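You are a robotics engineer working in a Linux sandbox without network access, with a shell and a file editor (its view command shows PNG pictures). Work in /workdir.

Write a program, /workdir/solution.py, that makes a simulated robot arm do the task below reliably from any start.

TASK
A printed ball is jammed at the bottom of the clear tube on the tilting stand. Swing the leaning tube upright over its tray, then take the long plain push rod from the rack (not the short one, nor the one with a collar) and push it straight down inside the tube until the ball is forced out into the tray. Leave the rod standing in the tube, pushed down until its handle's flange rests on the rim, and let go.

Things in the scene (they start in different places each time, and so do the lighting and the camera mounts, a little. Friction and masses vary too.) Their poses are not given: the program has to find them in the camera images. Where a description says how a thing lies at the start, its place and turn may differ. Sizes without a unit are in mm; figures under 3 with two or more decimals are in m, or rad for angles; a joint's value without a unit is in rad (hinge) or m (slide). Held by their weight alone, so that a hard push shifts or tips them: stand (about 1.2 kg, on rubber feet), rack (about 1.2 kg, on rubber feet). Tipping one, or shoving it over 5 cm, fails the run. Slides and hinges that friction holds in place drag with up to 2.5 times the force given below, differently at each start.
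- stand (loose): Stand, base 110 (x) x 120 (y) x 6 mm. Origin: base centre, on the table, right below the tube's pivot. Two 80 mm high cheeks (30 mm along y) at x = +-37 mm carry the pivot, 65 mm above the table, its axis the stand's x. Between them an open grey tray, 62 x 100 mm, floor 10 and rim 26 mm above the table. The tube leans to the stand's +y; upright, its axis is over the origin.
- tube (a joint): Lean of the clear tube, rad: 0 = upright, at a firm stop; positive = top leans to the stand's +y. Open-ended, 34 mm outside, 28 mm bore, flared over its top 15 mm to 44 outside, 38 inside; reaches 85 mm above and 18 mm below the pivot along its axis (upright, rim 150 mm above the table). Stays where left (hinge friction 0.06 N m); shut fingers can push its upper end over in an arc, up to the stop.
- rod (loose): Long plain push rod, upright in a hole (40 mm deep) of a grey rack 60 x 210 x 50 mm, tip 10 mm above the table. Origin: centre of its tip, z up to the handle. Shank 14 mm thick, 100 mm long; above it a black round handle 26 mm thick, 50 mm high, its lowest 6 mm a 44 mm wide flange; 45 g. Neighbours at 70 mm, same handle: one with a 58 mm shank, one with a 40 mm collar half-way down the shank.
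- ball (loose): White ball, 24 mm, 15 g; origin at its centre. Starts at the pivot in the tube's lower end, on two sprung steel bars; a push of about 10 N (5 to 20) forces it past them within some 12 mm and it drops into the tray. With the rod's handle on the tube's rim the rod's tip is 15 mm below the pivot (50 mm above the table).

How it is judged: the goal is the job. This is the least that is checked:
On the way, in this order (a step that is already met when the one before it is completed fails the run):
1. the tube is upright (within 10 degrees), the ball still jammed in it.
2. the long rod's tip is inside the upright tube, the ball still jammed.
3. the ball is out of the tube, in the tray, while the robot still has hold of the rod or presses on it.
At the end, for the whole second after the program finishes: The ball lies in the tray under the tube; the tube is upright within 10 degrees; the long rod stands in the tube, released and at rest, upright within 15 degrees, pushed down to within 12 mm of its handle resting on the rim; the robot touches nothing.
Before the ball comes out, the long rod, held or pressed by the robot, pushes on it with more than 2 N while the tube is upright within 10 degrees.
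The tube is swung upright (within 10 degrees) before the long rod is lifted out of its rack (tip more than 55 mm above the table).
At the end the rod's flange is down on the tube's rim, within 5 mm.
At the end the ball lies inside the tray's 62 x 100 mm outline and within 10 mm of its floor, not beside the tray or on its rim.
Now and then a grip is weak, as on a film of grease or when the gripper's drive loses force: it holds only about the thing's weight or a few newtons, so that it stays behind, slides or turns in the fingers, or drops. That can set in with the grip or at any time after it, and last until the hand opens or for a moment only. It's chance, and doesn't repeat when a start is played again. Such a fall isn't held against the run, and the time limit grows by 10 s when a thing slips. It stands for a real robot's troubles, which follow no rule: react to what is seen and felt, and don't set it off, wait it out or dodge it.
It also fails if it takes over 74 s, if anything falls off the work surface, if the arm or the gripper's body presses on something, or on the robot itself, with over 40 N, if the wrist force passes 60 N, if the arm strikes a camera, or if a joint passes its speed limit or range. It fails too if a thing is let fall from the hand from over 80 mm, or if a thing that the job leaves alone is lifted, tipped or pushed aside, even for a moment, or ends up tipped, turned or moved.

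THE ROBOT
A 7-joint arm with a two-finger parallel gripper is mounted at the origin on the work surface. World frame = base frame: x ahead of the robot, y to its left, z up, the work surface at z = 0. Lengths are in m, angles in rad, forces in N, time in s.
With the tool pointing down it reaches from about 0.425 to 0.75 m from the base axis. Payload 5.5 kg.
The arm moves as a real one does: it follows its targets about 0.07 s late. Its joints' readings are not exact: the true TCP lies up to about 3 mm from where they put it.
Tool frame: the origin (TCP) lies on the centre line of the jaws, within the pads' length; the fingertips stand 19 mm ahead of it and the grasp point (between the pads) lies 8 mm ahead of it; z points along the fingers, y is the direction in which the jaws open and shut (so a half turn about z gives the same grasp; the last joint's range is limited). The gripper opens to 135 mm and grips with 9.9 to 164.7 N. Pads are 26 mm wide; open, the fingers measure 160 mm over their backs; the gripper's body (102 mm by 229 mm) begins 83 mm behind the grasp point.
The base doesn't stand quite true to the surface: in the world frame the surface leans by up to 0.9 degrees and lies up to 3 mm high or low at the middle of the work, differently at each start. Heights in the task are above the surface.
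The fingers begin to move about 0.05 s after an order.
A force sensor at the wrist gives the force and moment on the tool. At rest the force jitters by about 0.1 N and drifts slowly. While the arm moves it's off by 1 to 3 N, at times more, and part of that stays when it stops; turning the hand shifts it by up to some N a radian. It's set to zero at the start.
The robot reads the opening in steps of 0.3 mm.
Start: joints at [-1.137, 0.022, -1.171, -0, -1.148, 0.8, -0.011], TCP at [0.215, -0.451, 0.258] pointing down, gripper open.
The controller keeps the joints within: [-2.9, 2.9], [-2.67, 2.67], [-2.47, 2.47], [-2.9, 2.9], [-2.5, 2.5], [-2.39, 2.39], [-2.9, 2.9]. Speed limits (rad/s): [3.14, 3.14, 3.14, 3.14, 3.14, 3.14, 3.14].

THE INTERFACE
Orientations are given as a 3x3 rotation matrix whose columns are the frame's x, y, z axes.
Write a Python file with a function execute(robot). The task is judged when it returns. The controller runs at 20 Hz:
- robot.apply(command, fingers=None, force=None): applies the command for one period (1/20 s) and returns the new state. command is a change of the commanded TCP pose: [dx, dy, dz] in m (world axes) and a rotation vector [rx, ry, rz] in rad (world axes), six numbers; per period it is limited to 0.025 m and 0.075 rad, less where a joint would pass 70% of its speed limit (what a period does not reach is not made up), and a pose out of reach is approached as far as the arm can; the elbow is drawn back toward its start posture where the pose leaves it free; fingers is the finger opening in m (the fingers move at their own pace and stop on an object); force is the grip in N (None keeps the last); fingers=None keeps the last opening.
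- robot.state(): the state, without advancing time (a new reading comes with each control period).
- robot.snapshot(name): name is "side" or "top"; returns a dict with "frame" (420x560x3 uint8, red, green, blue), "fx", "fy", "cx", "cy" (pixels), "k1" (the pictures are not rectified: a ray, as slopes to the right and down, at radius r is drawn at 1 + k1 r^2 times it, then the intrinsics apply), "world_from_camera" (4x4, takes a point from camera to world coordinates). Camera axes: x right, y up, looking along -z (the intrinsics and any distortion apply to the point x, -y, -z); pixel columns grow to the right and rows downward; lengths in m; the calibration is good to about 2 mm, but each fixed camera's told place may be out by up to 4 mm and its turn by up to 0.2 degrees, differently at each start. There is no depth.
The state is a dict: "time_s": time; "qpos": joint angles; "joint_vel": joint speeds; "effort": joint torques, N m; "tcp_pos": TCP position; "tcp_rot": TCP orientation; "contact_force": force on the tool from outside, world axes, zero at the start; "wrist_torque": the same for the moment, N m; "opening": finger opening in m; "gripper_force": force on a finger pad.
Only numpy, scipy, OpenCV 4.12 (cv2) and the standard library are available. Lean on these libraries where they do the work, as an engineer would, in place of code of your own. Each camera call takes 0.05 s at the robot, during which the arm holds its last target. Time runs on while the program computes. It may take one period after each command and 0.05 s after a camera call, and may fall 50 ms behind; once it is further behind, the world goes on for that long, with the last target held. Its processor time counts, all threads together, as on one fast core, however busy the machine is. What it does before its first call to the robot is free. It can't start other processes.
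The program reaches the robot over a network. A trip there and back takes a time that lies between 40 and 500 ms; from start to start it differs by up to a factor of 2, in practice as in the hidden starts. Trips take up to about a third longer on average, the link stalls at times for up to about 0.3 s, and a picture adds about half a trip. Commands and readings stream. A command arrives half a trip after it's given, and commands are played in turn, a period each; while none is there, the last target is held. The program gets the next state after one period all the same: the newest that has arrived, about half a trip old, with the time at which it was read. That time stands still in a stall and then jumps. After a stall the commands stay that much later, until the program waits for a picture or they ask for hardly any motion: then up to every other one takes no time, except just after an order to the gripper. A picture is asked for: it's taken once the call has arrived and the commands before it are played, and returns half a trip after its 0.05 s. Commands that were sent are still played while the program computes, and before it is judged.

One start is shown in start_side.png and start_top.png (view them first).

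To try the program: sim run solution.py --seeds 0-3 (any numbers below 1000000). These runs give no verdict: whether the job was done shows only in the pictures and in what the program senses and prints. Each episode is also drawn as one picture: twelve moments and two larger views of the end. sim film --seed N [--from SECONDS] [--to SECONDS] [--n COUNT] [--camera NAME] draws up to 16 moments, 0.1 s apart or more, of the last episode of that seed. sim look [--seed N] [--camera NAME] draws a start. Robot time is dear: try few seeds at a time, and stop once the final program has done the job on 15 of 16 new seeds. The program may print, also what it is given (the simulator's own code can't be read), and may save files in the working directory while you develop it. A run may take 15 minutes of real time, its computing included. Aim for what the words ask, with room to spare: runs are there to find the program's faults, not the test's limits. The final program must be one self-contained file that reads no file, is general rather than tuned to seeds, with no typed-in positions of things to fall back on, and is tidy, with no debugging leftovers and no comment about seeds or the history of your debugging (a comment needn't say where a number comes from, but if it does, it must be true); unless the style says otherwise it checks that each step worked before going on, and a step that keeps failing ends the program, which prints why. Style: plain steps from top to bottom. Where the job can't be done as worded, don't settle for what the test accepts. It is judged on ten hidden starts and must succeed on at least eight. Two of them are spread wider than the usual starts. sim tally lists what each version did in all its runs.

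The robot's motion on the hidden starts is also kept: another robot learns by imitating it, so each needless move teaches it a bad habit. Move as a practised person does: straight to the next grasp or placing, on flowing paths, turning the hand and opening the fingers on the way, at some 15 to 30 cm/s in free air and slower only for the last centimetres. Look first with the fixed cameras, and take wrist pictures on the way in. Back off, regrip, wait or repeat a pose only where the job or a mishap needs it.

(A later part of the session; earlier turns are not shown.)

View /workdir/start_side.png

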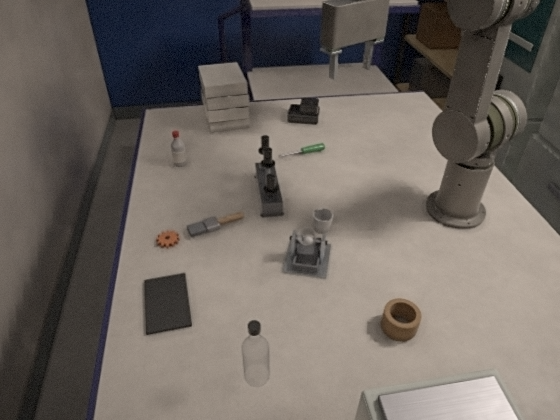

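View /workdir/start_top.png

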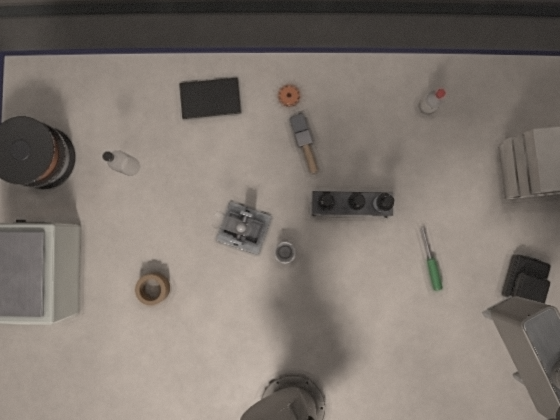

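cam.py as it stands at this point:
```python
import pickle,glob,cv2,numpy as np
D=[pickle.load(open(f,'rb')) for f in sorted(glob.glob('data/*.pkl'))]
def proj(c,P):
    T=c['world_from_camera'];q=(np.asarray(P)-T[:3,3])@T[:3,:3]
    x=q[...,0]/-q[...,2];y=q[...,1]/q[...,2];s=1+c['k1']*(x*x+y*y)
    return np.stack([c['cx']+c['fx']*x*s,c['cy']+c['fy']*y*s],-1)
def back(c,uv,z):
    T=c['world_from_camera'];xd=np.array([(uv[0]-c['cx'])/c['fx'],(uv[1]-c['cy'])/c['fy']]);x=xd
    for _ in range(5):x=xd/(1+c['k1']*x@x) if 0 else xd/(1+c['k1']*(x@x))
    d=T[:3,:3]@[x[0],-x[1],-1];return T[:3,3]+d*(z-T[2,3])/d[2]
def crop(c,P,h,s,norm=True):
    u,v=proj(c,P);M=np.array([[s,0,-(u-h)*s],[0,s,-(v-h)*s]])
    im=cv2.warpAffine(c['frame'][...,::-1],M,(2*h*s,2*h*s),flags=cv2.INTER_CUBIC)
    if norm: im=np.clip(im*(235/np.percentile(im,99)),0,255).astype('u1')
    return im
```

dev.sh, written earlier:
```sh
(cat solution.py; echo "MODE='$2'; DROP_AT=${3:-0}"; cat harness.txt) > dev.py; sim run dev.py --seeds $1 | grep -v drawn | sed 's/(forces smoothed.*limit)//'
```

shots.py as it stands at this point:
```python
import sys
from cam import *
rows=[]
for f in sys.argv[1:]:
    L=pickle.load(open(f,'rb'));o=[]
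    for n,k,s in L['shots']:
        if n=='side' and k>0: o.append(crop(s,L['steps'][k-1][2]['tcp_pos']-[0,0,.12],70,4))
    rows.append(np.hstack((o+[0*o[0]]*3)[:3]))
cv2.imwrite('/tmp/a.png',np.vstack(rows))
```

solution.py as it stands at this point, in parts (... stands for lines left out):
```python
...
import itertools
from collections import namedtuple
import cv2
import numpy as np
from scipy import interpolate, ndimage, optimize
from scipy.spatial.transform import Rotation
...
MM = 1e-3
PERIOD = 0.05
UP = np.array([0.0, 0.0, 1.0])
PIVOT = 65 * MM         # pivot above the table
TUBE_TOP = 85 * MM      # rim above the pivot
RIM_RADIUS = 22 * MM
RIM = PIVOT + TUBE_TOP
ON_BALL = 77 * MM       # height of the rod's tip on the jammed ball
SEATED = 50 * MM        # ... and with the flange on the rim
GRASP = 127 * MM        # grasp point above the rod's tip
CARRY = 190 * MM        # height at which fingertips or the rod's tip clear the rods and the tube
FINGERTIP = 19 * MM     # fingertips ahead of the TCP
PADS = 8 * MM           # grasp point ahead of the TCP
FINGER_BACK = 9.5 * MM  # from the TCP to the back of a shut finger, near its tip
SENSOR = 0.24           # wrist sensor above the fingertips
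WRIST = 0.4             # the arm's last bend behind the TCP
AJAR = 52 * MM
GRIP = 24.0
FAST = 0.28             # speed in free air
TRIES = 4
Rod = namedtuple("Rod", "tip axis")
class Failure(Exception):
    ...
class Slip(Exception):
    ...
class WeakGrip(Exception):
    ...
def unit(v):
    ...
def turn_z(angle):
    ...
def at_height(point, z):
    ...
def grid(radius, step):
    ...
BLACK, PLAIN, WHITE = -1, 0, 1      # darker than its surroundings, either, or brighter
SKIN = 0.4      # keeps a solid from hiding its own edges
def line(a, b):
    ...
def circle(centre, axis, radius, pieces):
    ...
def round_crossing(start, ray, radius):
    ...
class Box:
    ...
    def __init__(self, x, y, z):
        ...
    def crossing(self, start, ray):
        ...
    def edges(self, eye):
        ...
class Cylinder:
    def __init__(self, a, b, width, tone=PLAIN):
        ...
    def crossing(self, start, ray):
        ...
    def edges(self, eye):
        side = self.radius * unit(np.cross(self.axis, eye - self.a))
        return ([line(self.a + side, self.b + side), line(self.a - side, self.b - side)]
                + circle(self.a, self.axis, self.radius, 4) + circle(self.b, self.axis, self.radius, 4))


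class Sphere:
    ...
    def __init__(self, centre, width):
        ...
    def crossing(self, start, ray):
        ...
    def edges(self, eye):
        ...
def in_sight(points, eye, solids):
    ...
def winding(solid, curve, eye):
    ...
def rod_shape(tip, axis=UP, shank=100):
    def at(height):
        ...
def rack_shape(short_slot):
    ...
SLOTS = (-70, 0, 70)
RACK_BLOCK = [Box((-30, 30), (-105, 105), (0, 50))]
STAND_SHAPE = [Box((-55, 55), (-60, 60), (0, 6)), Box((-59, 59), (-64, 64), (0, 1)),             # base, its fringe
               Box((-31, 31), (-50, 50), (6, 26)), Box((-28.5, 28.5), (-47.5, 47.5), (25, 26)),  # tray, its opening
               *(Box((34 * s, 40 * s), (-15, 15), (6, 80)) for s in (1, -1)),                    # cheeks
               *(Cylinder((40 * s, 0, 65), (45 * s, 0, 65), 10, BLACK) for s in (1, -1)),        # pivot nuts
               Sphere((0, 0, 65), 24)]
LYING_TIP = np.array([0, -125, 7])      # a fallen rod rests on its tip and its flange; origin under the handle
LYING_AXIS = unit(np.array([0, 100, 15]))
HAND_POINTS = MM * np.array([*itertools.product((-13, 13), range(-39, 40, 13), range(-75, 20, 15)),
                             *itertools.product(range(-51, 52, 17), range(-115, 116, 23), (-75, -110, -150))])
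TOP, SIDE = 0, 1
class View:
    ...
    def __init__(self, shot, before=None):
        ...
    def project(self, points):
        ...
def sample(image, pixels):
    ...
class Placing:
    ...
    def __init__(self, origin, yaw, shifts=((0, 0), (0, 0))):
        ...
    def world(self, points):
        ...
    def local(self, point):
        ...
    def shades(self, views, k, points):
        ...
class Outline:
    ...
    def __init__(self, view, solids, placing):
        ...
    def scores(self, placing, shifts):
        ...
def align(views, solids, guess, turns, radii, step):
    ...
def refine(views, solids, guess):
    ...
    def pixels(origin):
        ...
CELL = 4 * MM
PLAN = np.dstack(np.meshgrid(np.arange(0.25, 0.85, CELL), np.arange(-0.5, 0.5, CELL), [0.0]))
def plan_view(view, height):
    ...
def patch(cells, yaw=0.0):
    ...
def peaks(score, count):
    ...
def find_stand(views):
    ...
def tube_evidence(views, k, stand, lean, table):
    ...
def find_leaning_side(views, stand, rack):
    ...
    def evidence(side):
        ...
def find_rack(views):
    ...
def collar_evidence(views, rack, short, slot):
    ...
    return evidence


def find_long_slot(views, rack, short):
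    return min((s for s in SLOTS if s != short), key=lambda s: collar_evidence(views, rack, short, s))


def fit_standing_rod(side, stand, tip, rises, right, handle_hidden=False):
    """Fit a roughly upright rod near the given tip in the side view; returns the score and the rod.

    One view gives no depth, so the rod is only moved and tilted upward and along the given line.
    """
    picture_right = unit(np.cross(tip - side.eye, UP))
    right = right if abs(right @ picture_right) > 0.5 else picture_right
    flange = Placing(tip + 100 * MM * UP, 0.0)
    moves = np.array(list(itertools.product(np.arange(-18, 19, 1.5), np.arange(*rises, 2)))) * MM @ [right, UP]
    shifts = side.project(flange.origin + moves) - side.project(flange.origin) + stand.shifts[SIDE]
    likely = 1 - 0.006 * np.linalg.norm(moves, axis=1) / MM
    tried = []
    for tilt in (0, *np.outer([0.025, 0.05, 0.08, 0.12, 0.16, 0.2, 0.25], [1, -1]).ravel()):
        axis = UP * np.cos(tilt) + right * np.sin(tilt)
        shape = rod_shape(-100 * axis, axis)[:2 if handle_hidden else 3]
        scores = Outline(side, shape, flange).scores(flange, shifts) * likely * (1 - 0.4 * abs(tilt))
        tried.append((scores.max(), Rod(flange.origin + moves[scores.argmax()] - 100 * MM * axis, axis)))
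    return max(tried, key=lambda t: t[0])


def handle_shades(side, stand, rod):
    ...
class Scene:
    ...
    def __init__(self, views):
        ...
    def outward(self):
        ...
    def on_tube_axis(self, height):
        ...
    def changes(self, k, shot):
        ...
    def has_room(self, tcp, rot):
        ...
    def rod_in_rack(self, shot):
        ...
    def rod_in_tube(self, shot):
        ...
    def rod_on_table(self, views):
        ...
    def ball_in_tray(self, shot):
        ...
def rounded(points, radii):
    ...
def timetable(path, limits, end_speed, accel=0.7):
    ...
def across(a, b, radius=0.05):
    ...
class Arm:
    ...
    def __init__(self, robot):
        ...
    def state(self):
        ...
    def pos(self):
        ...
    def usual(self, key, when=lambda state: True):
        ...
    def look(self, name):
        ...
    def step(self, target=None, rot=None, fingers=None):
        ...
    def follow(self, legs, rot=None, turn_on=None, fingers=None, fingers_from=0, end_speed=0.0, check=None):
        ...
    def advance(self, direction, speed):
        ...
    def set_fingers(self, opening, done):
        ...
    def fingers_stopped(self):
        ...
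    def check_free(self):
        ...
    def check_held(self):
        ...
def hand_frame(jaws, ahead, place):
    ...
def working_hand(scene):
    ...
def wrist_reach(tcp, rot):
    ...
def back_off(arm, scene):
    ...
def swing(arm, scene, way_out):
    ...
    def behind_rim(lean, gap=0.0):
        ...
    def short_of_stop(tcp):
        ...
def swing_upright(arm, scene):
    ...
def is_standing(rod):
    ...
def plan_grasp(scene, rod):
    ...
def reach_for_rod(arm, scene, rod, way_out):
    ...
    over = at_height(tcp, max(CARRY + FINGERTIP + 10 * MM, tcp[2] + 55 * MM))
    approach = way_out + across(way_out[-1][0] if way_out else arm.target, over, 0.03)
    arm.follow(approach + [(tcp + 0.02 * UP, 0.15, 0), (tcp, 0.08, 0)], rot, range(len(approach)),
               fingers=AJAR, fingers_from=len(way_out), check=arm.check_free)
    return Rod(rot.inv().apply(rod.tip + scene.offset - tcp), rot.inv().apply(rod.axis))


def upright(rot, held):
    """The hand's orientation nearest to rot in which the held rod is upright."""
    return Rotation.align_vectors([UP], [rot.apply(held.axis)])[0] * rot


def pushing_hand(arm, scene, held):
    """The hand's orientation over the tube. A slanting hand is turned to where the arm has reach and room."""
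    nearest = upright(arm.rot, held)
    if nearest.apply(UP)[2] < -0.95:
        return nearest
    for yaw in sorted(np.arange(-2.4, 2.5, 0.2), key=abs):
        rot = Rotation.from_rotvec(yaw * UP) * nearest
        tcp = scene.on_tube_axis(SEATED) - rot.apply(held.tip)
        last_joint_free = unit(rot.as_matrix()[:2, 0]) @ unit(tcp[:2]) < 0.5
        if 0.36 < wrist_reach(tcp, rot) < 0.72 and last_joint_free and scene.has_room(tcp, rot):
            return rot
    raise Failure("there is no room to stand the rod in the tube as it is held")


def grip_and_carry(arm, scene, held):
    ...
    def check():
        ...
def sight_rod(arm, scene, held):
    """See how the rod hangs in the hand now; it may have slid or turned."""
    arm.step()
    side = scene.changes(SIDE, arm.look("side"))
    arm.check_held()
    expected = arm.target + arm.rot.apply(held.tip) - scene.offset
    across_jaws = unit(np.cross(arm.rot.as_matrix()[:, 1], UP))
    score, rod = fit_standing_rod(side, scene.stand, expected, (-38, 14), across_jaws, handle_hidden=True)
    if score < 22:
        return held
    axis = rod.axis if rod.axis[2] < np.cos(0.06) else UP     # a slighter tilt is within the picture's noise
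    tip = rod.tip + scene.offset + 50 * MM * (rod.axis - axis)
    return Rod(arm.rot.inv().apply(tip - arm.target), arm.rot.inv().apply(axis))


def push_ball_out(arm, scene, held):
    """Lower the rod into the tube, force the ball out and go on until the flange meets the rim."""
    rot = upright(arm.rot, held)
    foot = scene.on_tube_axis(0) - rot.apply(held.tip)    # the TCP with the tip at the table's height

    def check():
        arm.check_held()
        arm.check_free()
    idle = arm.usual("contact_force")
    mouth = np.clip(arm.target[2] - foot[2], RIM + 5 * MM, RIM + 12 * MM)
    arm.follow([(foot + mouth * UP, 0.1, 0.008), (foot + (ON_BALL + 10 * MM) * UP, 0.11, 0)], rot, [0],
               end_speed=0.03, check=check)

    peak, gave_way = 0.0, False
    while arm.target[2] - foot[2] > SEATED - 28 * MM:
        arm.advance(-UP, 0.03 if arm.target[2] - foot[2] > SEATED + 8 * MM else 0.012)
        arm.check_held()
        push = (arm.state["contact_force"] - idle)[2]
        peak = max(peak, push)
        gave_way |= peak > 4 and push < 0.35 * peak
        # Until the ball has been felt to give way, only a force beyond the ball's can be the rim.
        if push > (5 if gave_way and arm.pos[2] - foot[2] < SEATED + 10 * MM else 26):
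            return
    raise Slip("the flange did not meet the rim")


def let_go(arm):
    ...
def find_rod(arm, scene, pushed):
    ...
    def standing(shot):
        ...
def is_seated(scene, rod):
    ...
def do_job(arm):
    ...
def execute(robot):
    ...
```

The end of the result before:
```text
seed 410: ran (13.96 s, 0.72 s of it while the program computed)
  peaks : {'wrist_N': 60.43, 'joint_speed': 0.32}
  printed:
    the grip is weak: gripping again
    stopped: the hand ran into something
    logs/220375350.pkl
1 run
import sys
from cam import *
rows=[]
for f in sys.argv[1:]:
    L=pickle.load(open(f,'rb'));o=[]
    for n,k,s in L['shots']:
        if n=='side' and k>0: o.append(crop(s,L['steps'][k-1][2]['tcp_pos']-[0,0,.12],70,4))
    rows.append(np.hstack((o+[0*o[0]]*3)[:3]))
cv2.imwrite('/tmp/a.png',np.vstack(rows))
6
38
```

```bash
cd /workdir && cat > t23.py <<'E'
import sys
from cam import *
import solution as S
from solution import *
np.set_printoptions(precision=1,suppress=True,linewidth=200,floatmode='fixed',sign=' ')
L=pickle.load(open(sys.argv[1],'rb'));V=[View(s[2]) for s in L['shots'][:2]];sc=Scene(V);st=sc.stand
print(sc.slot,st.origin/MM,st.yaw,sc.rack.origin/MM)
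n,k,s=L['shots'][2];state=L['steps'][k-1][2]
for i,(c,f,r) in enumerate(L['steps']):
    if i>150 and i%2==0: print(i,'%.2f'%r['time_s'],st.local(r['tcp_pos']),r['contact_force'],'%.1f %.1f'%(r['opening']/MM,r['gripper_force']),f,'<<' if abs(i-k)<2 else '')
R=state['tcp_rot'];tip=state['tcp_pos']-(GRASP+PADS)*UP
side=sc.changes(SIDE,s);aj=unit(np.cross(R[:,1],UP))
score,rod=fit_standing_rod(side,st,tip,(-38,14),aj,True);print(score,(rod.tip-tip)/MM,rod.axis*100,aj)
o=[]
for shot,r in((V[1].shot,None),(s,None),(s,Rod(tip,UP)),(s,rod)):
    c=tip+.07*UP;im=crop(shot,c,55,4);z=side.project(c)-55
    if r:
        P=Placing(r.tip,0)
        for p in side.project(P.world(Outline(side,rod_shape((0,0,0),r.axis)[:2],P).starts))+st.shifts[1]: cv2.circle(im,tuple(((p-z)*4).round().astype(int)),1,(0,0,255),-1)
    o.append(im)
cv2.imwrite('/tmp/a.png',np.hstack(o))
E
python3 t23.py logs/220375350.pkl
```

View /tmp/a.png

```text
70 [ 646.8  132.2    1.4] -0.44269908169872413 [ 656.9 -103.1   -0.0]
152 8.64 [  50.4 -137.0  217.8] [ 0.7 -1.3  0.3] 52.0 0.0 0.052000000000000005 
154 8.74 [  55.3 -152.2  215.8] [ 0.7 -0.0  0.5] 52.0 0.0 0.052000000000000005 
156 8.84 [  58.3 -161.3  208.2] [ 0.1 -0.8  2.5] 52.0 0.0 0.052000000000000005 
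158 8.94 [  59.6 -165.7  195.3] [-0.6  0.2  1.1] 52.0 0.0 0.052000000000000005 
160 9.04 [  59.1 -166.6  180.1] [ 1.3  0.8  0.8] 52.0 0.0 0.052000000000000005 
162 9.14 [  58.3 -166.9  166.5] [-0.9 -0.3 -1.7] 52.0 0.0 0.052000000000000005 
164 9.24 [  57.8 -167.1  157.7] [ 0.2  0.4  1.3] 52.0 0.0 0.052000000000000005 
166 9.34 [  57.9 -167.1  150.2] [ 0.3 -0.3 -0.3] 52.0 0.0 0.052000000000000005 
168 9.44 [  58.9 -166.7  145.1] [ 0.2 -0.1 -0.7] 52.0 0.0 0.0 
170 9.54 [  59.2 -166.6  144.3] [ 0.2  0.2  0.3] 43.7 0.0 0.0 
172 9.64 [  59.4 -166.5  144.4] [-0.1  0.6 -0.0] 25.7 22.6 0.0 
174 9.74 [  59.5 -166.5  144.4] [ 0.1  0.3  0.2] 25.4 24.0 None 
176 9.84 [  59.5 -166.5  144.4] [-0.0  0.1  0.2] 25.7 17.9 None 
178 9.94 [  61.5 -164.9  149.3] [-0.1  0.2 -0.9] 26.0 1.3 0.052000000000000005 
180 10.04 [  61.9 -164.7  158.1] [ 0.5  0.4  1.6] 27.6 0.0 0.052000000000000005 
182 10.14 [  61.8 -164.8  159.8] [ 0.3  0.3 -0.0] 43.1 0.0 None 
184 10.24 [  60.7 -165.2  159.8] [ 0.1  0.1 -0.3] 51.0 0.0 None 
186 10.34 [  60.4 -165.3  159.6] [ 1.7  0.5  2.6] 52.0 0.0 None 
188 10.44 [  59.1 -165.8  153.7] [ 0.5  0.4  0.5] 52.0 0.0 None 
190 10.54 [  59.1 -165.8  147.7] [ 0.1 -0.1 -0.4] 52.0 0.0 0.0 
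192 10.64 [  59.0 -165.8  146.1] [ 0.2 -0.1 -0.0] 43.7 0.0 0.0 
194 10.74 [  59.2 -165.7  145.8] [ 0.3  0.5  0.3] 25.7 22.7 0.0 
196 10.84 [  59.4 -165.7  145.7] [-0.0 -0.2  3.4] 25.4 24.0 None 
198 10.94 [  59.4 -165.7  145.7] [ 0.0  0.1  3.3] 25.4 24.0 None 
200 11.04 [  60.7 -165.2  149.4] [-0.2 -0.7 -2.0] 25.4 24.0 None 
202 11.14 [  60.3 -165.3  159.0] [-1.1 -0.5 -0.9] 25.4 24.0 None 
204 11.24 [  60.2 -165.4  169.3] [ 0.2  0.2 -0.4] 25.4 24.0 None 
206 11.34 [  60.2 -165.4  179.3] [ 0.2 -0.0 -0.9] 25.4 24.0 None 
208 11.44 [  60.2 -165.3  190.3] [ 0.2 -0.7 -0.6] 25.4 24.0 None 
210 11.54 [  60.3 -165.3  205.5] [ 0.6  1.8 -1.2] 25.4 24.0 None 
212 11.64 [  60.0 -165.4  226.2] [-0.2  0.5 -0.0] 25.4 24.0 None 
214 11.74 [  58.6 -166.0  247.8] [-0.3 -0.1 -0.3] 25.4 24.0 None 
216 11.84 [  57.3 -166.5  269.2] [-1.4  0.1 -0.5] 25.4 24.0 None 
218 11.94 [  57.5 -166.4  290.9] [ 1.2 -0.2 -0.3] 25.4 24.0 None 
220 12.04 [  57.5 -166.4  309.9] [-0.4 -1.9  0.4] 25.4 24.0 None 
222 12.14 [  56.1 -162.2  322.2] [ 0.5 -1.3  0.8] 25.4 24.0 None 
224 12.24 [  52.5 -151.2  328.7] [-0.8 -2.4 -0.5] 25.4 24.0 None 
226 12.34 [  46.5 -132.9  330.1] [ 0.8 -0.2 -1.2] 25.4 24.0 None 
228 12.44 [  37.6 -109.2  329.0] [ 1.5 -1.1 -0.7] 25.4 24.0 None 
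230 12.54 [ 27.8 -83.1 328.1] [ 1.6  0.0 -3.3] 25.4 24.0 None 
232 12.64 [ 18.2 -57.3 327.3] [ 1.0  1.4 -2.6] 25.4 24.0 None 
234 12.74 [ 10.0 -35.4 326.5] [ 0.4  2.4 -0.7] 25.4 24.0 None 
236 12.84 [  4.3 -19.6 326.0] [ 0.4  1.3 -0.7] 25.4 24.0 None 
238 12.94 [  1.0 -10.1 325.6] [ 0.9  1.7 -0.4] 25.4 24.0 None <<
240 13.20 [  0.1  -6.8 325.7] [-0.8 -0.1 -1.0] 25.4 24.0 None <<
242 13.30 [  0.6  -6.9 325.0] [-1.8  0.5  0.3] 25.4 24.0 None 
244 13.40 [  1.3  -6.1 318.4] [ 1.4  0.7 -0.3] 25.4 24.0 None 
246 13.50 [  1.8  -5.2 307.3] [ 2.1  1.0  0.4] 25.4 24.0 None 
248 13.60 [  2.3  -5.5 297.8] [-3.7 -0.4  0.4] 25.4 24.0 None 
250 13.70 [  3.8  -4.8 286.1] [ 1.6  0.2 -0.9] 25.4 24.0 None 
252 13.80 [  6.5  -2.4 280.4] [ 9.0 -1.1 49.4] 25.7 24.1 None 
44.48931965877251 [19.3 -9.1 -4.0] [-18.0   8.5  98.0] [ 0.9 -0.4  0.0]
```

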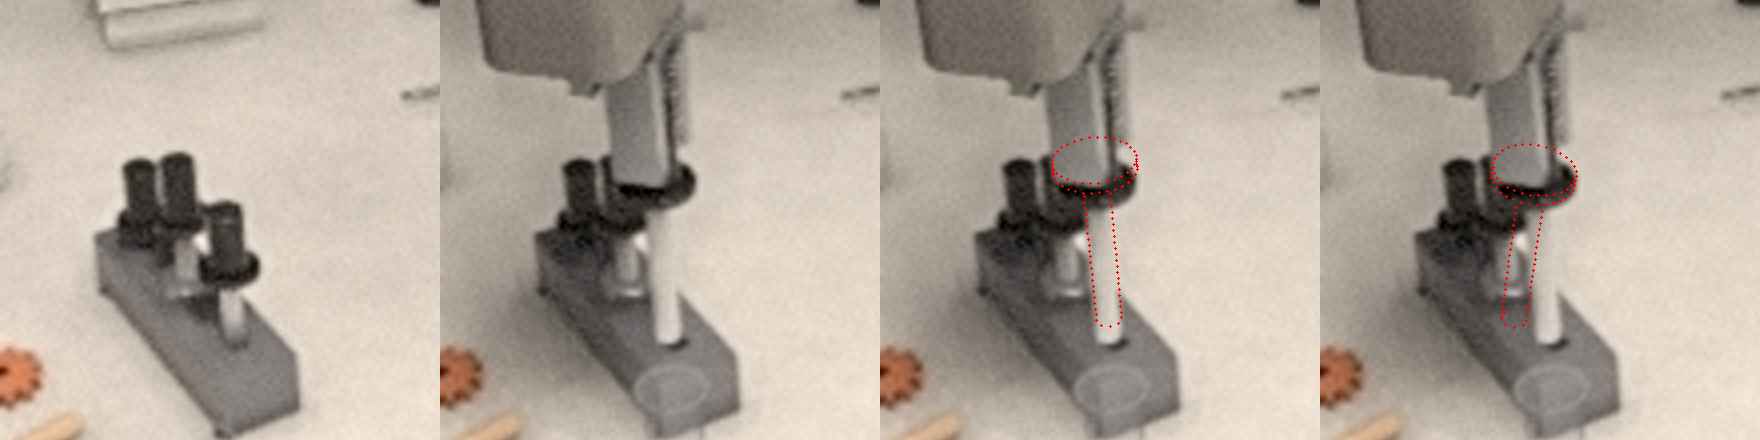

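```bash
cd /workdir && cat > hov.py <<'E'
from cam import *
from solution import *
H=[]
for f in sorted(glob.glob('logs/*')+glob.glob('old/*')):
    L=pickle.load(open(f,'rb'))
    sh=[x for x in L['shots'][2:] if x[0]=='side']
    if not sh: continue
    V=[View(s[2]) for s in L['shots'][:2]];st=find_stand(V)
    for n,k,s in sh:
        r=L['steps'][k-1][2]
        if .02<r['opening']<.032 and r['tcp_pos'][2]>.28:
            tgt=L['steps'][0][2]['tcp_pos']+sum(c[0][:3] for c in L['steps'][:k]);r2=L['steps'][min(k,len(L['steps'])-1)][2]
            H.append(dict(f=f,before=V[1].shot,shot=s,st=st,tcp=r2['tcp_pos'],rot=r2['tcp_rot']))
            print(f,st.local(r2['tcp_pos']).round(1),r2['tcp_rot'][2,2].round(2))
pickle.dump(H,open('/tmp/H.pkl','wb'))
E
OMP_NUM_THREADS=1 python3 hov.py
```

```text
logs/217430126.pkl [3.000e-01 1.200e+00 3.253e+02] -1.0
logs/217496105.pkl [  1.    2.6 325.2] -1.0
logs/217499393.pkl [  0.7   4.5 323.6] -1.0
logs/220097206.pkl [-9.000e-01 -2.000e-01  3.265e+02] -1.0
logs/220375350.pkl [ 1.000e-01 -6.800e+00  3.257e+02] -1.0
old/215162442.pkl [  0.    2.  309.6] -1.0
old/215163126.pkl [1.000e-01 1.500e+00 3.094e+02] -1.0
old/215356128.pkl [2.000e-01 2.200e+00 3.094e+02] -1.0
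old/215357883.pkl [-2.000e-01  3.200e+00  3.097e+02] -1.0
old/215358037.pkl [3.000e-01 5.900e+00 3.095e+02] -1.0
old/215417672.pkl [ -2.6  -2.8 307.7] -1.0
old/215417836.pkl [ -3.4   1.3 308.8] -1.0
old/215417860.pkl [  0.6   0.8 310.1] -1.0
old/215418809.pkl [ -0.   -1.3 308.6] -1.0
old/215704504.pkl [ -1.3   0.  326. ] -1.0
old/215705127.pkl [  0.4   3.2 326.7] -1.0
old/215706051.pkl [  0.4   2.7 325.9] -1.0
old/215706074.pkl [2.500e+00 3.000e-01 3.266e+02] -1.0
old/215738571.pkl [ -1.8   1.  326. ] -1.0
old/215749946.pkl [ -1.3   1.9 327. ] -1.0
old/215904657.pkl [  0.8  -0.5 325.2] -1.0
old/215932412.pkl [  1.6   2.3 324.4] -1.0
old/215966965.pkl [2.000e-01 2.200e+00 3.254e+02] -1.0
old/216006883.pkl [ -0.9   4.1 328.6] -1.0
old/216006883.pkl [  0.8   6.  328.8] -1.0
old/216870762.pkl [  3.7  -9.3 328.5] -0.68
old/216929604.pkl [  2.   -6.6 329.5] -0.68
old/216951294.pkl [  3.2  -1.2 325.5] -1.0
old/216951294.pkl [  5.2   6.9 326.6] -0.61
old/217024002.pkl [ -0.5  -3.4 325.9] -1.0
old/217025058.pkl [  1.    0.7 327.9] -1.0
old/217025517.pkl [-1.800e+00  3.000e-01  3.247e+02] -1.0
old/217026711.pkl [ -0.    1.8 325.3] -1.0
old/217054911.pkl [ 1.600e+00 -2.000e-01  3.241e+02] -1.0
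old/217061879.pkl [  0.4  -2.  325.8] -1.0
old/217062575.pkl [  1.2   3.4 325.4] -1.0
old/217078696.pkl [  0.    1.3 327.7] -1.0
old/217115918.pkl [  1.8   2.3 324.5] -1.0
old/217157403.pkl [ 3.000e-01 -4.100e+00  3.256e+02] -1.0
```

```bash
cd /workdir && cat > t24.py <<'E'
from cam import *
from solution import *
np.set_printoptions(precision=2,suppress=True,linewidth=220)
H=pickle.load(open('/tmp/H.pkl','rb'))
T=np.array([-.25,-.2,-.16,-.12,-.08,-.05,-.025,0,.025,.05,.08,.12,.16,.2,.25])
def prof(side,stand,tip,right):
    pr=unit(np.cross(tip-side.eye,UP));right=right if abs(right@pr)>.5 else pr
    fl=Placing(tip+.1*UP,0.)
    moves=np.array(list(itertools.product(np.arange(-18,19,1.5),np.arange(-38,14,2))))*MM@[right,UP]
    sh=side.project(fl.origin+moves)-side.project(fl.origin)+stand.shifts[SIDE]
    likely=1-.006*np.linalg.norm(moves,axis=1)/MM;o=[]
    for t in T:
        ax=UP*np.cos(t)+right*np.sin(t);s=Outline(side,rod_shape(-100*ax,ax)[:2],fl).scores(fl,sh)*likely
        o.append((s.max(),moves[s.argmax()]@right/MM,moves[s.argmax()][2]/MM))
    return np.array(o)
for h in H:
    B=View(h['before']);raw=View(h['shot']);ch=View(h['shot'],B);mix=View(h['shot']);mix.slope=(raw.slope+ch.slope)/2
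    tip=h['st'].origin*[1,1,0]+[0,0,h['tcp'][2]-GRASP-PADS];aj=unit(np.cross(h['rot'][:,1],UP));row=h['f'][-13:-4]+' %.1f'%h['rot'][2,2]
    for v in(raw,ch,mix):
        p=prof(v,h['st'],tip,aj);k=p[:,0].argmax();near=p[abs(T)<.06,0].max();far=p[abs(T)>.1,0].max()
        row+=' | %3.0f t%5.2f far/near %.2f x%5.1f z%4.0f'%(p[k,0],T[k],far/near,p[k,1],p[k,2])
    print(row)
E
OMP_NUM_THREADS=1 python3 t24.py
```

```text
217430126 -1.0 |  65 t 0.16 far/near 1.03 x -3.0 z -26 |  61 t 0.16 far/near 1.02 x -3.0 z -26 |  63 t 0.16 far/near 1.02 x -3.0 z -26
217496105 -1.0 |  82 t-0.05 far/near 0.84 x -1.5 z   0 |  74 t-0.05 far/near 0.83 x -1.5 z   0 |  78 t-0.05 far/near 0.83 x -1.5 z   0
217499393 -1.0 |  76 t 0.00 far/near 0.89 x  0.0 z  -2 |  73 t 0.00 far/near 0.86 x  0.0 z  -2 |  74 t 0.00 far/near 0.87 x  0.0 z  -2
220097206 -1.0 |  93 t 0.03 far/near 0.83 x  0.0 z   2 |  91 t 0.03 far/near 0.81 x  0.0 z   2 |  92 t 0.03 far/near 0.81 x  0.0 z   2
220375350 -1.0 |  58 t-0.16 far/near 1.13 x  1.5 z  -2 |  50 t-0.16 far/near 1.12 x  1.5 z  -2 |  54 t-0.16 far/near 1.14 x  1.5 z  -2
215162442 -1.0 |  61 t 0.00 far/near 0.93 x  0.0 z  -2 |  43 t 0.00 far/near 0.86 x  0.0 z   0 |  52 t 0.00 far/near 0.90 x  0.0 z  -2
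215163126 -1.0 |  44 t-0.03 far/near 0.95 x  6.0 z  -4 |  40 t-0.03 far/near 0.95 x  7.5 z  -4 |  42 t-0.03 far/near 0.95 x  3.0 z  -2
215356128 -1.0 |  60 t-0.08 far/near 1.06 x -4.5 z  -6 |  57 t-0.08 far/near 1.05 x -4.5 z  -6 |  58 t-0.08 far/near 1.05 x -4.5 z  -6
215357883 -1.0 |  62 t-0.16 far/near 1.07 x  3.0 z   0 |  46 t-0.16 far/near 1.08 x  3.0 z   0 |  54 t-0.16 far/near 1.07 x  3.0 z   0
215358037 -1.0 |  69 t 0.03 far/near 0.92 x -4.5 z -12 |  67 t 0.03 far/near 0.92 x -4.5 z -12 |  68 t 0.03 far/near 0.92 x -4.5 z -12
215417672 -1.0 |  72 t 0.20 far/near 1.16 x -6.0 z   2 |  71 t 0.20 far/near 1.15 x -6.0 z   2 |  71 t 0.20 far/near 1.15 x -6.0 z   2
215417836 -1.0 |  82 t 0.03 far/near 0.79 x -1.5 z  -8 |  80 t 0.03 far/near 0.80 x -1.5 z  -8 |  81 t 0.03 far/near 0.80 x -1.5 z  -8
215417860 -1.0 |  60 t 0.00 far/near 0.89 x  0.0 z   0 |  54 t 0.00 far/near 0.87 x  0.0 z   0 |  57 t 0.00 far/near 0.88 x  0.0 z   0
215418809 -1.0 |  82 t-0.03 far/near 0.95 x -1.5 z   0 |  79 t-0.03 far/near 0.94 x -1.5 z   0 |  80 t-0.03 far/near 0.94 x -1.5 z   0
215704504 -1.0 |  69 t 0.00 far/near 0.89 x -1.5 z  -2 |  68 t 0.00 far/near 0.89 x -1.5 z  -2 |  69 t 0.00 far/near 0.89 x -1.5 z  -2
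215705127 -1.0 |  83 t 0.00 far/near 0.77 x  0.0 z  -2 |  81 t 0.00 far/near 0.77 x  0.0 z  -2 |  82 t 0.00 far/near 0.77 x  0.0 z  -2
215706051 -1.0 |  77 t 0.00 far/near 0.85 x -4.5 z  -4 |  74 t 0.00 far/near 0.86 x -4.5 z  -4 |  75 t 0.00 far/near 0.86 x -4.5 z  -4
215706074 -1.0 |  66 t-0.08 far/near 1.02 x  0.0 z   2 |  60 t 0.03 far/near 0.94 x -1.5 z   2 |  62 t 0.03 far/near 0.98 x -1.5 z   2
215738571 -1.0 |  69 t-0.05 far/near 0.97 x -3.0 z  -4 |  69 t-0.05 far/near 0.94 x -3.0 z  -4 |  69 t-0.05 far/near 0.95 x -3.0 z  -4
215749946 -1.0 |  64 t-0.05 far/near 0.94 x -3.0 z  -2 |  62 t 0.03 far/near 0.91 x -3.0 z   0 |  63 t 0.03 far/near 0.92 x -3.0 z   0
215904657 -1.0 |  57 t 0.00 far/near 0.81 x -3.0 z -14 |  55 t 0.00 far/near 0.81 x -3.0 z -14 |  56 t 0.00 far/near 0.81 x -3.0 z -14
215932412 -1.0 |  36 t-0.20 far/near 1.07 x  0.0 z -22 |  33 t-0.20 far/near 1.06 x  0.0 z -22 |  35 t-0.20 far/near 1.06 x  0.0 z -22
215966965 -1.0 |  69 t 0.00 far/near 0.82 x  3.0 z   0 |  69 t 0.00 far/near 0.82 x  3.0 z   0 |  69 t 0.00 far/near 0.82 x  3.0 z   0
216006883 -1.0 |  30 t 0.25 far/near 1.08 x-10.5 z -26 |  16 t-0.05 far/near 0.96 x-12.0 z  12 |  22 t 0.12 far/near 1.09 x-13.5 z  12
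216006883 -1.0 |  61 t 0.00 far/near 0.95 x  1.5 z   8 |  58 t 0.00 far/near 0.78 x  1.5 z   8 |  60 t 0.00 far/near 0.85 x  1.5 z   8
216870762 -0.7 |  67 t-0.03 far/near 0.99 x  4.5 z   4 |  67 t-0.08 far/near 1.00 x  6.0 z   4 |  67 t-0.08 far/near 0.99 x  6.0 z   4
216929604 -0.7 |  80 t 0.00 far/near 0.95 x  1.5 z   4 |  78 t 0.00 far/near 0.92 x  1.5 z   2 |  79 t 0.00 far/near 0.93 x  1.5 z   2
216951294 -1.0 |  14 t-0.08 far/near 0.98 x  7.5 z -14 |   7 t-0.20 far/near 1.14 x -6.0 z  12 |  10 t-0.08 far/near 0.95 x  7.5 z -14
216951294 -0.6 |  29 t-0.05 far/near 0.99 x -6.0 z   4 |  29 t 0.03 far/near 0.99 x -6.0 z   2 |  29 t-0.12 far/near 1.00 x -6.0 z   2
217024002 -1.0 |  69 t 0.00 far/near 0.78 x -1.5 z  -2 |  64 t 0.00 far/near 0.78 x -1.5 z  -2 |  66 t 0.00 far/near 0.78 x -1.5 z  -2
217025058 -1.0 |  74 t 0.00 far/near 0.81 x -1.5 z  -2 |  64 t 0.00 far/near 0.80 x -1.5 z  -2 |  69 t 0.00 far/near 0.79 x -1.5 z  -2
217025517 -1.0 |  48 t-0.25 far/near 1.02 x  0.0 z   2 |  43 t-0.25 far/near 1.08 x  0.0 z   2 |  46 t-0.25 far/near 1.05 x  0.0 z   2
217026711 -1.0 |  81 t-0.16 far/near 1.00 x -1.5 z  -2 |  80 t-0.16 far/near 1.01 x -1.5 z  -2 |  81 t-0.16 far/near 1.01 x -1.5 z  -2
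217054911 -1.0 |  66 t 0.08 far/near 0.97 x -3.0 z  -2 |  64 t 0.08 far/near 0.97 x -3.0 z  -2 |  65 t 0.08 far/near 0.97 x -3.0 z  -2
217061879 -1.0 |  78 t 0.00 far/near 0.90 x -4.5 z  -4 |  75 t 0.00 far/near 0.90 x -4.5 z  -4 |  76 t 0.00 far/near 0.90 x -4.5 z  -4
217062575 -1.0 |  89 t 0.00 far/near 0.83 x -1.5 z  -4 |  86 t 0.00 far/near 0.83 x -1.5 z  -4 |  88 t 0.00 far/near 0.83 x -1.5 z  -4
217078696 -1.0 |  68 t 0.00 far/near 0.97 x -1.5 z   0 |  63 t 0.00 far/near 0.97 x -1.5 z  -2 |  66 t 0.00 far/near 0.97 x -1.5 z   0
217115918 -1.0 |  42 t 0.03 far/near 0.97 x  3.0 z  -2 |  40 t-0.20 far/near 1.01 x  6.0 z   0 |  40 t 0.03 far/near 0.99 x  3.0 z  -2
217157403 -1.0 |  77 t 0.00 far/near 0.83 x -1.5 z   2 |  75 t 0.00 far/near 0.83 x -1.5 z   2 |  76 t 0.00 far/near 0.83 x -1.5 z   2
```

```bash
cd /workdir && cat > t25.py <<'E'
from cam import *
from solution import *
H=pickle.load(open('/tmp/H.pkl','rb'));o=[]
for h in H:
    if h['f'][-13:-4] not in '217430126 220375350 215356128 215357883 215417672 215932412 217025517 217026711 217054911 217115918 215706074 216929604'.split(): continue
    v=View(h['shot']);tip=h['st'].origin*[1,1,0]+[0,0,h['tcp'][2]-GRASP-PADS];c=tip+.055*UP
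    im=crop(h['shot'],c,38,5);z=v.project(c)-38
    r=unit(np.cross(tip-v.eye,UP))
    for d in(-.03,.03):
        a,b=((v.project(tip+d*r+t*UP)+h['st'].shifts[1]-z)*5 for t in(-.02,.1));cv2.line(im,tuple(a.astype(int)),tuple(b.astype(int)),(0,0,255),1)
    cv2.putText(im,h['f'][-13:-4],(5,20),0,.6,(0,0,255),2);o.append(im)
cv2.imwrite('/tmp/a.png',np.vstack([np.hstack(o[i:i+4]) for i in range(0,12,4)]))
E
python3 t25.py
```

View /tmp/a.png

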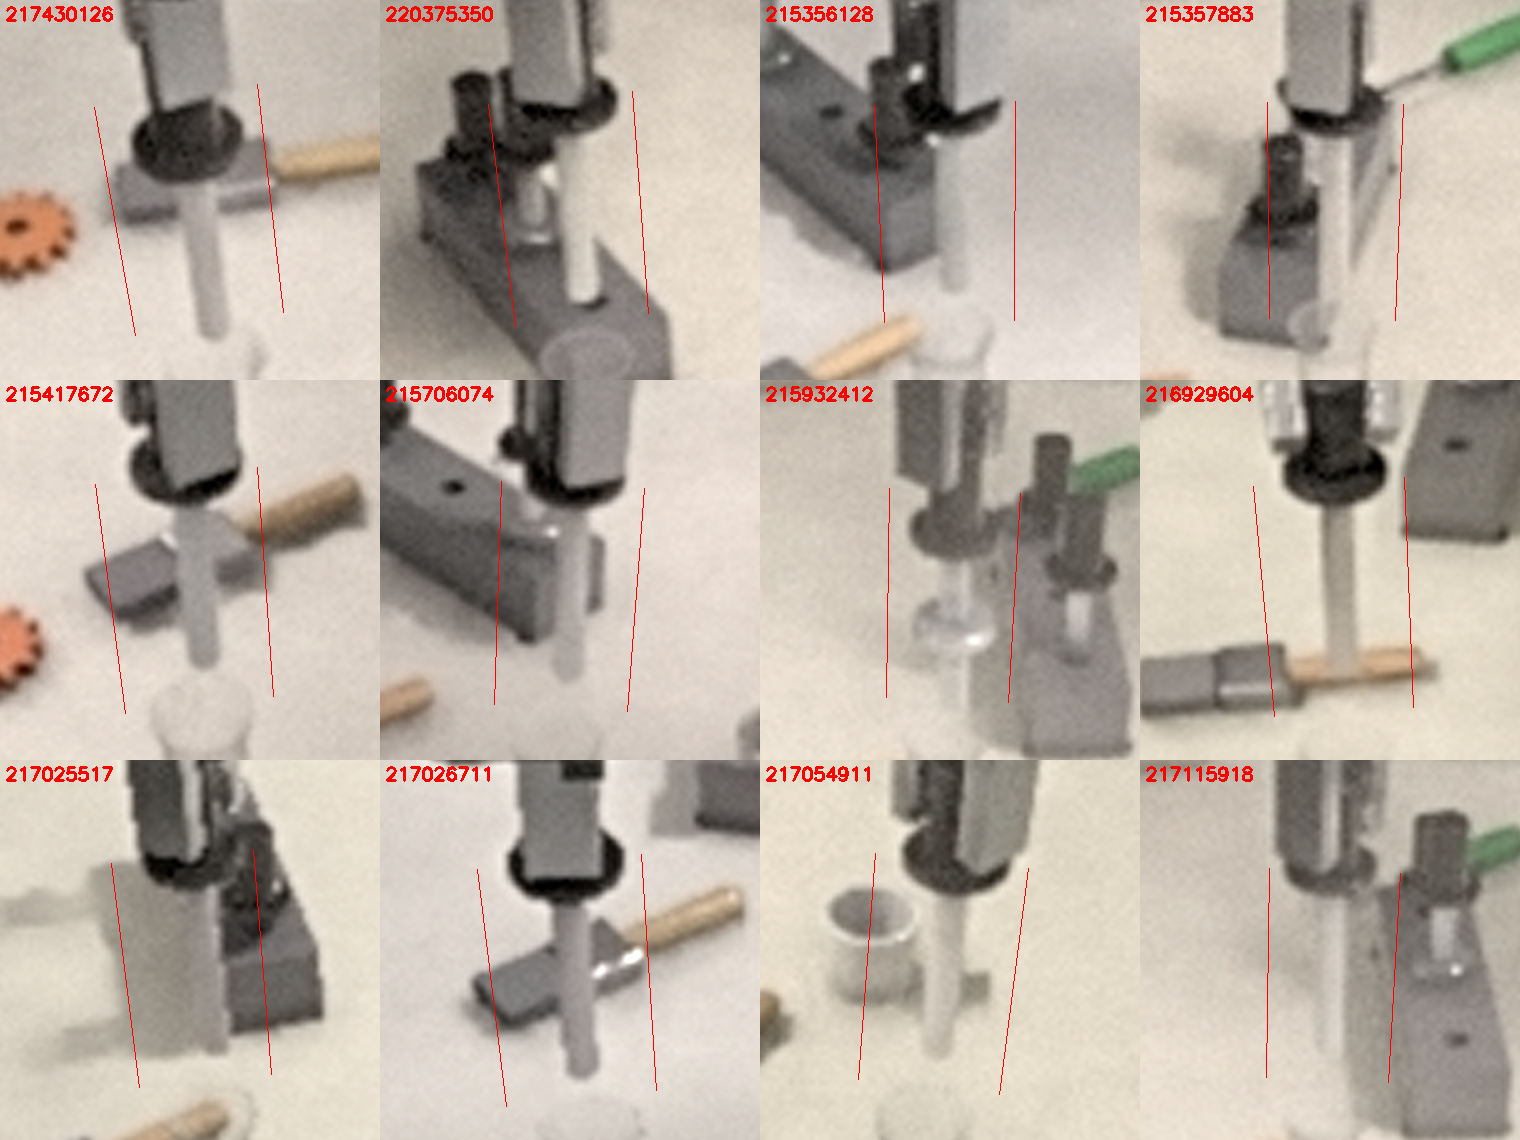

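```bash
cd /workdir && python3 - <<'E'
s=open('solution.py').read()
a='''        return ([line(self.a + side, self.b + side), line(self.a - side, self.b - side)]
                + circle('''
b='''        # A long side is cut into pieces, as it may be brighter than its background here and darker there.
        cuts = np.linspace(self.a, self.b, 6 if self.length > 80 else 2)
        return ([line(a + s, b + s) for a, b in zip(cuts, cuts[1:]) for s in (side, -side)]
                + circle('''
assert a in s
open('solution.py','w').write(s.replace(a,b))
E
cat > t24b.py <<'E'
exec(open('t24.py').read().split('for h in H')[0])
for h in H:
    B=View(h['before']);ch=View(h['shot'],B)
    tip=h['st'].origin*[1,1,0]+[0,0,h['tcp'][2]-GRASP-PADS];aj=unit(np.cross(h['rot'][:,1],UP))
    p=prof(ch,h['st'],tip,aj);k=p[:,0].argmax()
    print(h['f'][-13:-4],'%.1f %3.0f t%5.2f x%5.1f z%4.0f  z0%4.0f x0%5.1f'%(h['rot'][2,2],p[k,0],T[k],p[k,1],p[k,2],p[7,2],p[7,1]),(100*p[:,0]/p[7,0]).round().astype(int))
E
OMP_NUM_THREADS=1 python3 t24b.py
```

```text
217430126 -1.0  63 t 0.00 x -1.5 z -26  z0 -26 x0 -1.5 [ 84  88  91  86  90  94  97 100  98  91  88  87  96  94  91]
217496105 -1.0  74 t-0.05 x -1.5 z   0  z0   0 x0  0.0 [ 77  83  83  85  95 103  99 100  97  91  84  81  79  74  73]
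217499393 -1.0  76 t 0.00 x  0.0 z  -2  z0  -2 x0  0.0 [ 77  82  83  83  85  90  97 100  89  87  80  71  68  66  64]
220097206 -1.0  91 t 0.03 x  0.0 z   2  z0   2 x0 -1.5 [ 74  77  80  82  86  91  96 100 102 100  93  83  82  80  77]
220375350 -1.0  50 t-0.16 x  1.5 z  -2  z0  -4 x0  0.0 [ 96 101 103  91  89  94  97 100  98  90  85  79  77  74  74]
215162442 -1.0  43 t 0.00 x  0.0 z   0  z0   0 x0  0.0 [ 73  75  76  76  85  93 100 100  97  90  85  85  86  83  81]
215163126 -1.0  44 t-0.03 x  3.0 z  -2  z0  -2 x0  3.0 [ 88  91  92  94  96 101 110 100 103 104 103 101  97  93  91]
215356128 -1.0  57 t-0.08 x -4.5 z  -6  z0  -4 x0 -3.0 [103 102 103 104 107  99 101 100  96  95  92  90  86  83  80]
215357883 -1.0  47 t-0.16 x  3.0 z   0  z0  -4 x0  0.0 [105 106 108 104  97  94  94 100 100  98  91  86  80  79  76]
215358037 -1.0  71 t 0.00 x -4.5 z -12  z0 -12 x0 -4.5 [ 78  80  82  85  88  91  95 100  99  96  91  88  88  84  82]
215417672 -1.0  71 t 0.20 x -6.0 z   2  z0   2 x0 -4.5 [ 86  77  80  83  86  94 100 100  96  90  87 100  99 100 100]
215417836 -1.0  80 t 0.03 x -1.5 z  -8  z0  -6 x0 -3.0 [ 76  79  82  81  85  87  95 100 101  99  92  76  76  74  70]
215417860 -1.0  54 t 0.00 x  0.0 z   0  z0   0 x0  0.0 [ 86  87  86  84  80  86  93 100  97  85  76  71  72  70  67]
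215418809 -1.0  79 t-0.03 x -1.5 z   0  z0   0 x0 -1.5 [100 101 103 104 106 108 110 100 101  98  97  93  88  86  81]
215704504 -1.0  68 t 0.00 x -1.5 z  -2  z0  -2 x0 -1.5 [ 92  85  87  88  92  94  98 100  97  92  86  83  81  79  75]
215705127 -1.0  81 t 0.00 x  0.0 z  -2  z0  -2 x0  0.0 [ 71  75  79  83  85  89  96 100  96  92  83  72  71  68  63]
215706051 -1.0  74 t 0.00 x -4.5 z  -4  z0  -4 x0 -4.5 [ 80  82  84  86  92  96  98 100  99  96  91  86  85  84  83]
215706074 -1.0  65 t 0.00 x -1.5 z   2  z0   2 x0 -1.5 [ 81  85  88  88  90  93  98 100 100  95  90  82  81  80  78]
215738571 -1.0  69 t-0.05 x -3.0 z  -4  z0  -4 x0 -3.0 [ 98  97  96  97 100 105  99 100  98  94  87  83  81  78  76]
215749946 -1.0  69 t 0.00 x -3.0 z   0  z0   0 x0 -3.0 [ 70  73  76  79  82  88  94 100 100  93  88  82  81  76  73]
215904657 -1.0  55 t 0.00 x -3.0 z -14  z0 -14 x0 -3.0 [ 75  82  84  84  89  92  96 100  95  92  88  80  77  77  77]
215932412 -1.0  33 t-0.20 x  0.0 z -22  z0 -22 x0 -1.5 [104 107 105 104 102 103 103 100 101 101  97  90  88  86  84]
215966965 -1.0  69 t 0.00 x  3.0 z   0  z0   0 x0  3.0 [ 78  81  83  84  90  97 100 100  97  93  80  72  70  68  65]
216006883 -1.0  16 t-0.05 x-12.0 z  12  z0  12 x0-10.5 [104  99  97 101 105 105 102 100  99 101  99  99  95  91  92]
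216006883 -1.0  58 t 0.00 x  1.5 z   8  z0   8 x0  1.5 [ 70  74  75  77  86  94  98 100  97  95  90  81  79  78  74]
216870762 -0.7  69 t-0.05 x  4.5 z   4  z0   4 x0  4.5 [ 97  97  97  99 101 102 101 100  98  95  93  92  83  83  85]
216929604 -0.7  78 t 0.00 x  1.5 z   2  z0   2 x0  1.5 [ 77  79  80  80  84  90  96 100  99  97  92  85  88  97  94]
216951294 -1.0   7 t-0.20 x -6.0 z  12  z0  12 x0 -7.5 [135 149 136 118 130 125 110 100  98  94  95  93  85  83  90]
216951294 -0.6  30 t-0.08 x -6.0 z   0  z0   2 x0 -4.5 [104 107 109 115 115 114 108 100 109 108 106  97  94  89  86]
217024002 -1.0  64 t 0.00 x -1.5 z  -2  z0  -2 x0 -1.5 [ 70  75  79  80  88  95  98 100  95  89  80  76  71  68  65]
217025058 -1.0  65 t 0.00 x -1.5 z  -2  z0  -2 x0 -1.5 [ 66  70  72  72  83  92  99 100  96  88  81  84  84  82  77]
217025517 -1.0  44 t-0.25 x  0.0 z   2  z0   2 x0 -4.5 [118 115 107 107 106 105 103 100 109 115 113 102  95  89  91]
217026711 -1.0  85 t 0.00 x -1.5 z  -2  z0  -2 x0 -1.5 [ 93  96 100  92  91  94  98 100  96  91  86  87  84  89  86]
217054911 -1.0  66 t 0.00 x -3.0 z  -2  z0  -2 x0 -3.0 [ 80  84  87  90  94  98  99 100  99  99  98  94  92  91  88]
217061879 -1.0  75 t 0.00 x -3.0 z  -4  z0  -4 x0 -3.0 [ 80  83  86  90  92  97  99 100  97  93  91  92  92  88  86]
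217062575 -1.0  86 t 0.00 x -1.5 z  -4  z0  -4 x0 -1.5 [ 72  76  80  82  86  91  97 100  98  92  88  84  82  79  70]
217078696 -1.0  64 t-0.12 x -1.5 z  -2  z0  -2 x0 -1.5 [ 92  97  99 101  94  95  98 100  97  91  89  86  85  82  75]
217115918 -1.0  40 t 0.03 x  3.0 z  -2  z0  -2 x0  3.0 [102 104 104 104  98  99 102 100 104 103  99  97  93  90  86]
217157403 -1.0  75 t 0.00 x -1.5 z   2  z0   2 x0 -1.5 [ 78  82  83  83  87  89  96 100  99  95  89  84  77  75  72]
```

```bash
cd /workdir && python3 - <<'E'
s=open('solution.py').read()
def rep(a,b):
    global s
    assert s.count(a)==1,a
    s=s.replace(a,b)
rep('''        # A long side is cut into pieces, as it may be brighter than its background here and darker there.
        cuts = np.linspace(self.a, self.b, 6 if self.length > 80 else 2)
        return ([line(a + s, b + s) for a, b in zip(cuts, cuts[1:]) for s in (side, -side)]
''','''        return ([line(self.a + side, self.b + side), line(self.a - side, self.b - side)]
''')
rep('''def fit_standing_rod(side, stand, tip, rises, right, handle_hidden=False):''','''def fit_standing_rod(side, stand, tip, rises, right, in_hand=False):''')
rep('''    One view gives no depth, so the rod is only moved and tilted upward and along the given line.
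''','''    One view gives no depth, so the rod is only moved and tilted upward and along the given line.
    In the hand its handle is hidden, and it is taken to hang upright: the shank alone is too faint to give a tilt.
''')
rep('''    moves = np.array(list(itertools.product(np.arange(-18, 19, 1.5), np.arange(*rises, 2)))) * MM @ [right, UP]
''','''    sway, tilts = (9, []) if in_hand else (18, [0.025, 0.05, 0.08, 0.12, 0.16, 0.2, 0.25])
    moves = np.array(list(itertools.product(np.arange(-sway, sway + 1, 1.5), np.arange(*rises, 2)))) * MM @ [right, UP]
''')
rep('''(0, *np.outer([0.025, 0.05, 0.08, 0.12, 0.16, 0.2, 0.25], [1, -1]).ravel()):''','''(0, *np.outer(tilts, [1, -1]).ravel()):''')
rep('[:2 if handle_hidden else 3]','[:2 if in_hand else 3]')
rep('"""See how the rod hangs in the hand now; it may have slid or turned."""','"""See where the rod hangs in the hand now; it may have slid."""')
rep('across_jaws, handle_hidden=True)','across_jaws, in_hand=True)')
rep('''    axis = rod.axis if rod.axis[2] < np.cos(0.06) else UP     # a slighter tilt is within the picture's noise
    tip = rod.tip + scene.offset + 50 * MM * (rod.axis - axis)
    return Rod(arm.rot.inv().apply(tip - arm.target), arm.rot.inv().apply(axis))
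''','''    return Rod(arm.rot.inv().apply(rod.tip + scene.offset - arm.target), held.axis)
''')
rep('''    rot = upright(arm.rot, held)
    foot = scene.on_tube_axis(0) - rot.apply(held.tip)    # the TCP''','''    foot = scene.on_tube_axis(0) - arm.rot.apply(held.tip)    # the TCP''')
rep('''0.11, 0)], rot, [0],
               end_speed''','''0.11, 0)],
               end_speed''')
rep('''def upright(rot, held):
    """The hand's orientation nearest to rot in which the held rod is upright."""
    return Rotation.align_vectors([UP], [rot.apply(held.axis)])[0] * rot


''','')
rep('''    """The hand's orientation over the tube. A slanting hand is turned to where the arm has reach and room."""
    nearest = upright(arm.rot, held)
''','''    """The hand's orientation with the rod upright over the tube. A slanting hand is turned to where it has room."""
    nearest = Rotation.align_vectors([UP], [arm.rot.apply(held.axis)])[0] * arm.rot
''')
open('solution.py','w').write(s)
E
awk 'length>120' solution.py; grep -n "upright(" solution.py; cat > t26.py <<'E'
from cam import *
from solution import *
for h in pickle.load(open('/tmp/H.pkl','rb')):
    tip=h['st'].origin*[1,1,0]+[0,0,h['tcp'][2]-GRASP-PADS];aj=unit(np.cross(h['rot'][:,1],UP))
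    s,r=fit_standing_rod(View(h['shot'],View(h['before'])),h['st'],tip,(-38,14),aj,True);print('%.0f:%s'%(s,((r.tip-tip)/MM).round()),end=' ')
E
OMP_NUM_THREADS=1 python3 t26.py; echo; bash dev.sh 410
```

```text
676:def swing_upright(arm, scene):
824:    way_out = swing_upright(arm, scene)
846:        way_out = swing_upright(arm, scene) if over_stand and not is_standing(rod) else []
59:[ -1.  -0. -26.] 72:[ 0.  0. -0.] 73:[ 0.  0. -2.] 89:[-1. -1.  2.] 45:[-1.  1. -4.] 43:[ 0.  0. -0.] 36:[ 1. -3. -2.] 52:[-3. -1. -4.] 43:[ 0.  0. -4.] 66:[ -4.   0. -12.] 61:[-4. -2.  2.] 79:[-2.  2. -6.] 54:[ 0.  0. -0.] 72:[-1.  0. -0.] 68:[-1.  1. -2.] 81:[ 0.  0. -2.] 74:[-4. -2. -4.] 60:[-1. -0.  2.] 66:[-2.  2. -4.] 61:[-3.  0.  0.] 55:[ -3.  -1. -14.] 29:[ -1.   1. -22.] 69:[ 2. -2. -0.] 13:[-9. -1. 12.] 58:[1. 0. 8.] 65:[ 2. -4.  4.] 78:[-1.  0.  2.] 5:[-7. -1. 12.] 26:[ 6. -1.  0.] 64:[-1. -0. -2.] 64:[-1.  0. -2.] 36:[-1.  1.  0.] 79:[-1.  0. -2.] 60:[-3. -1. -2.] 75:[-4. -1. -4.] 86:[-1.  0. -4.] 63:[-1.  0. -2.] 38:[ 2. -2. -2.] 75:[-1.  0.  2.] 
seed 410: ran (18.32 s, 0.92 s of it while the program computed)
  peaks : {'wrist_N': 20.1, 'joint_speed': 0.24}
  printed:
    done: the rod is down on the rim and the ball is seen in the tray
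    logs/220822291.pkl
1 run
```

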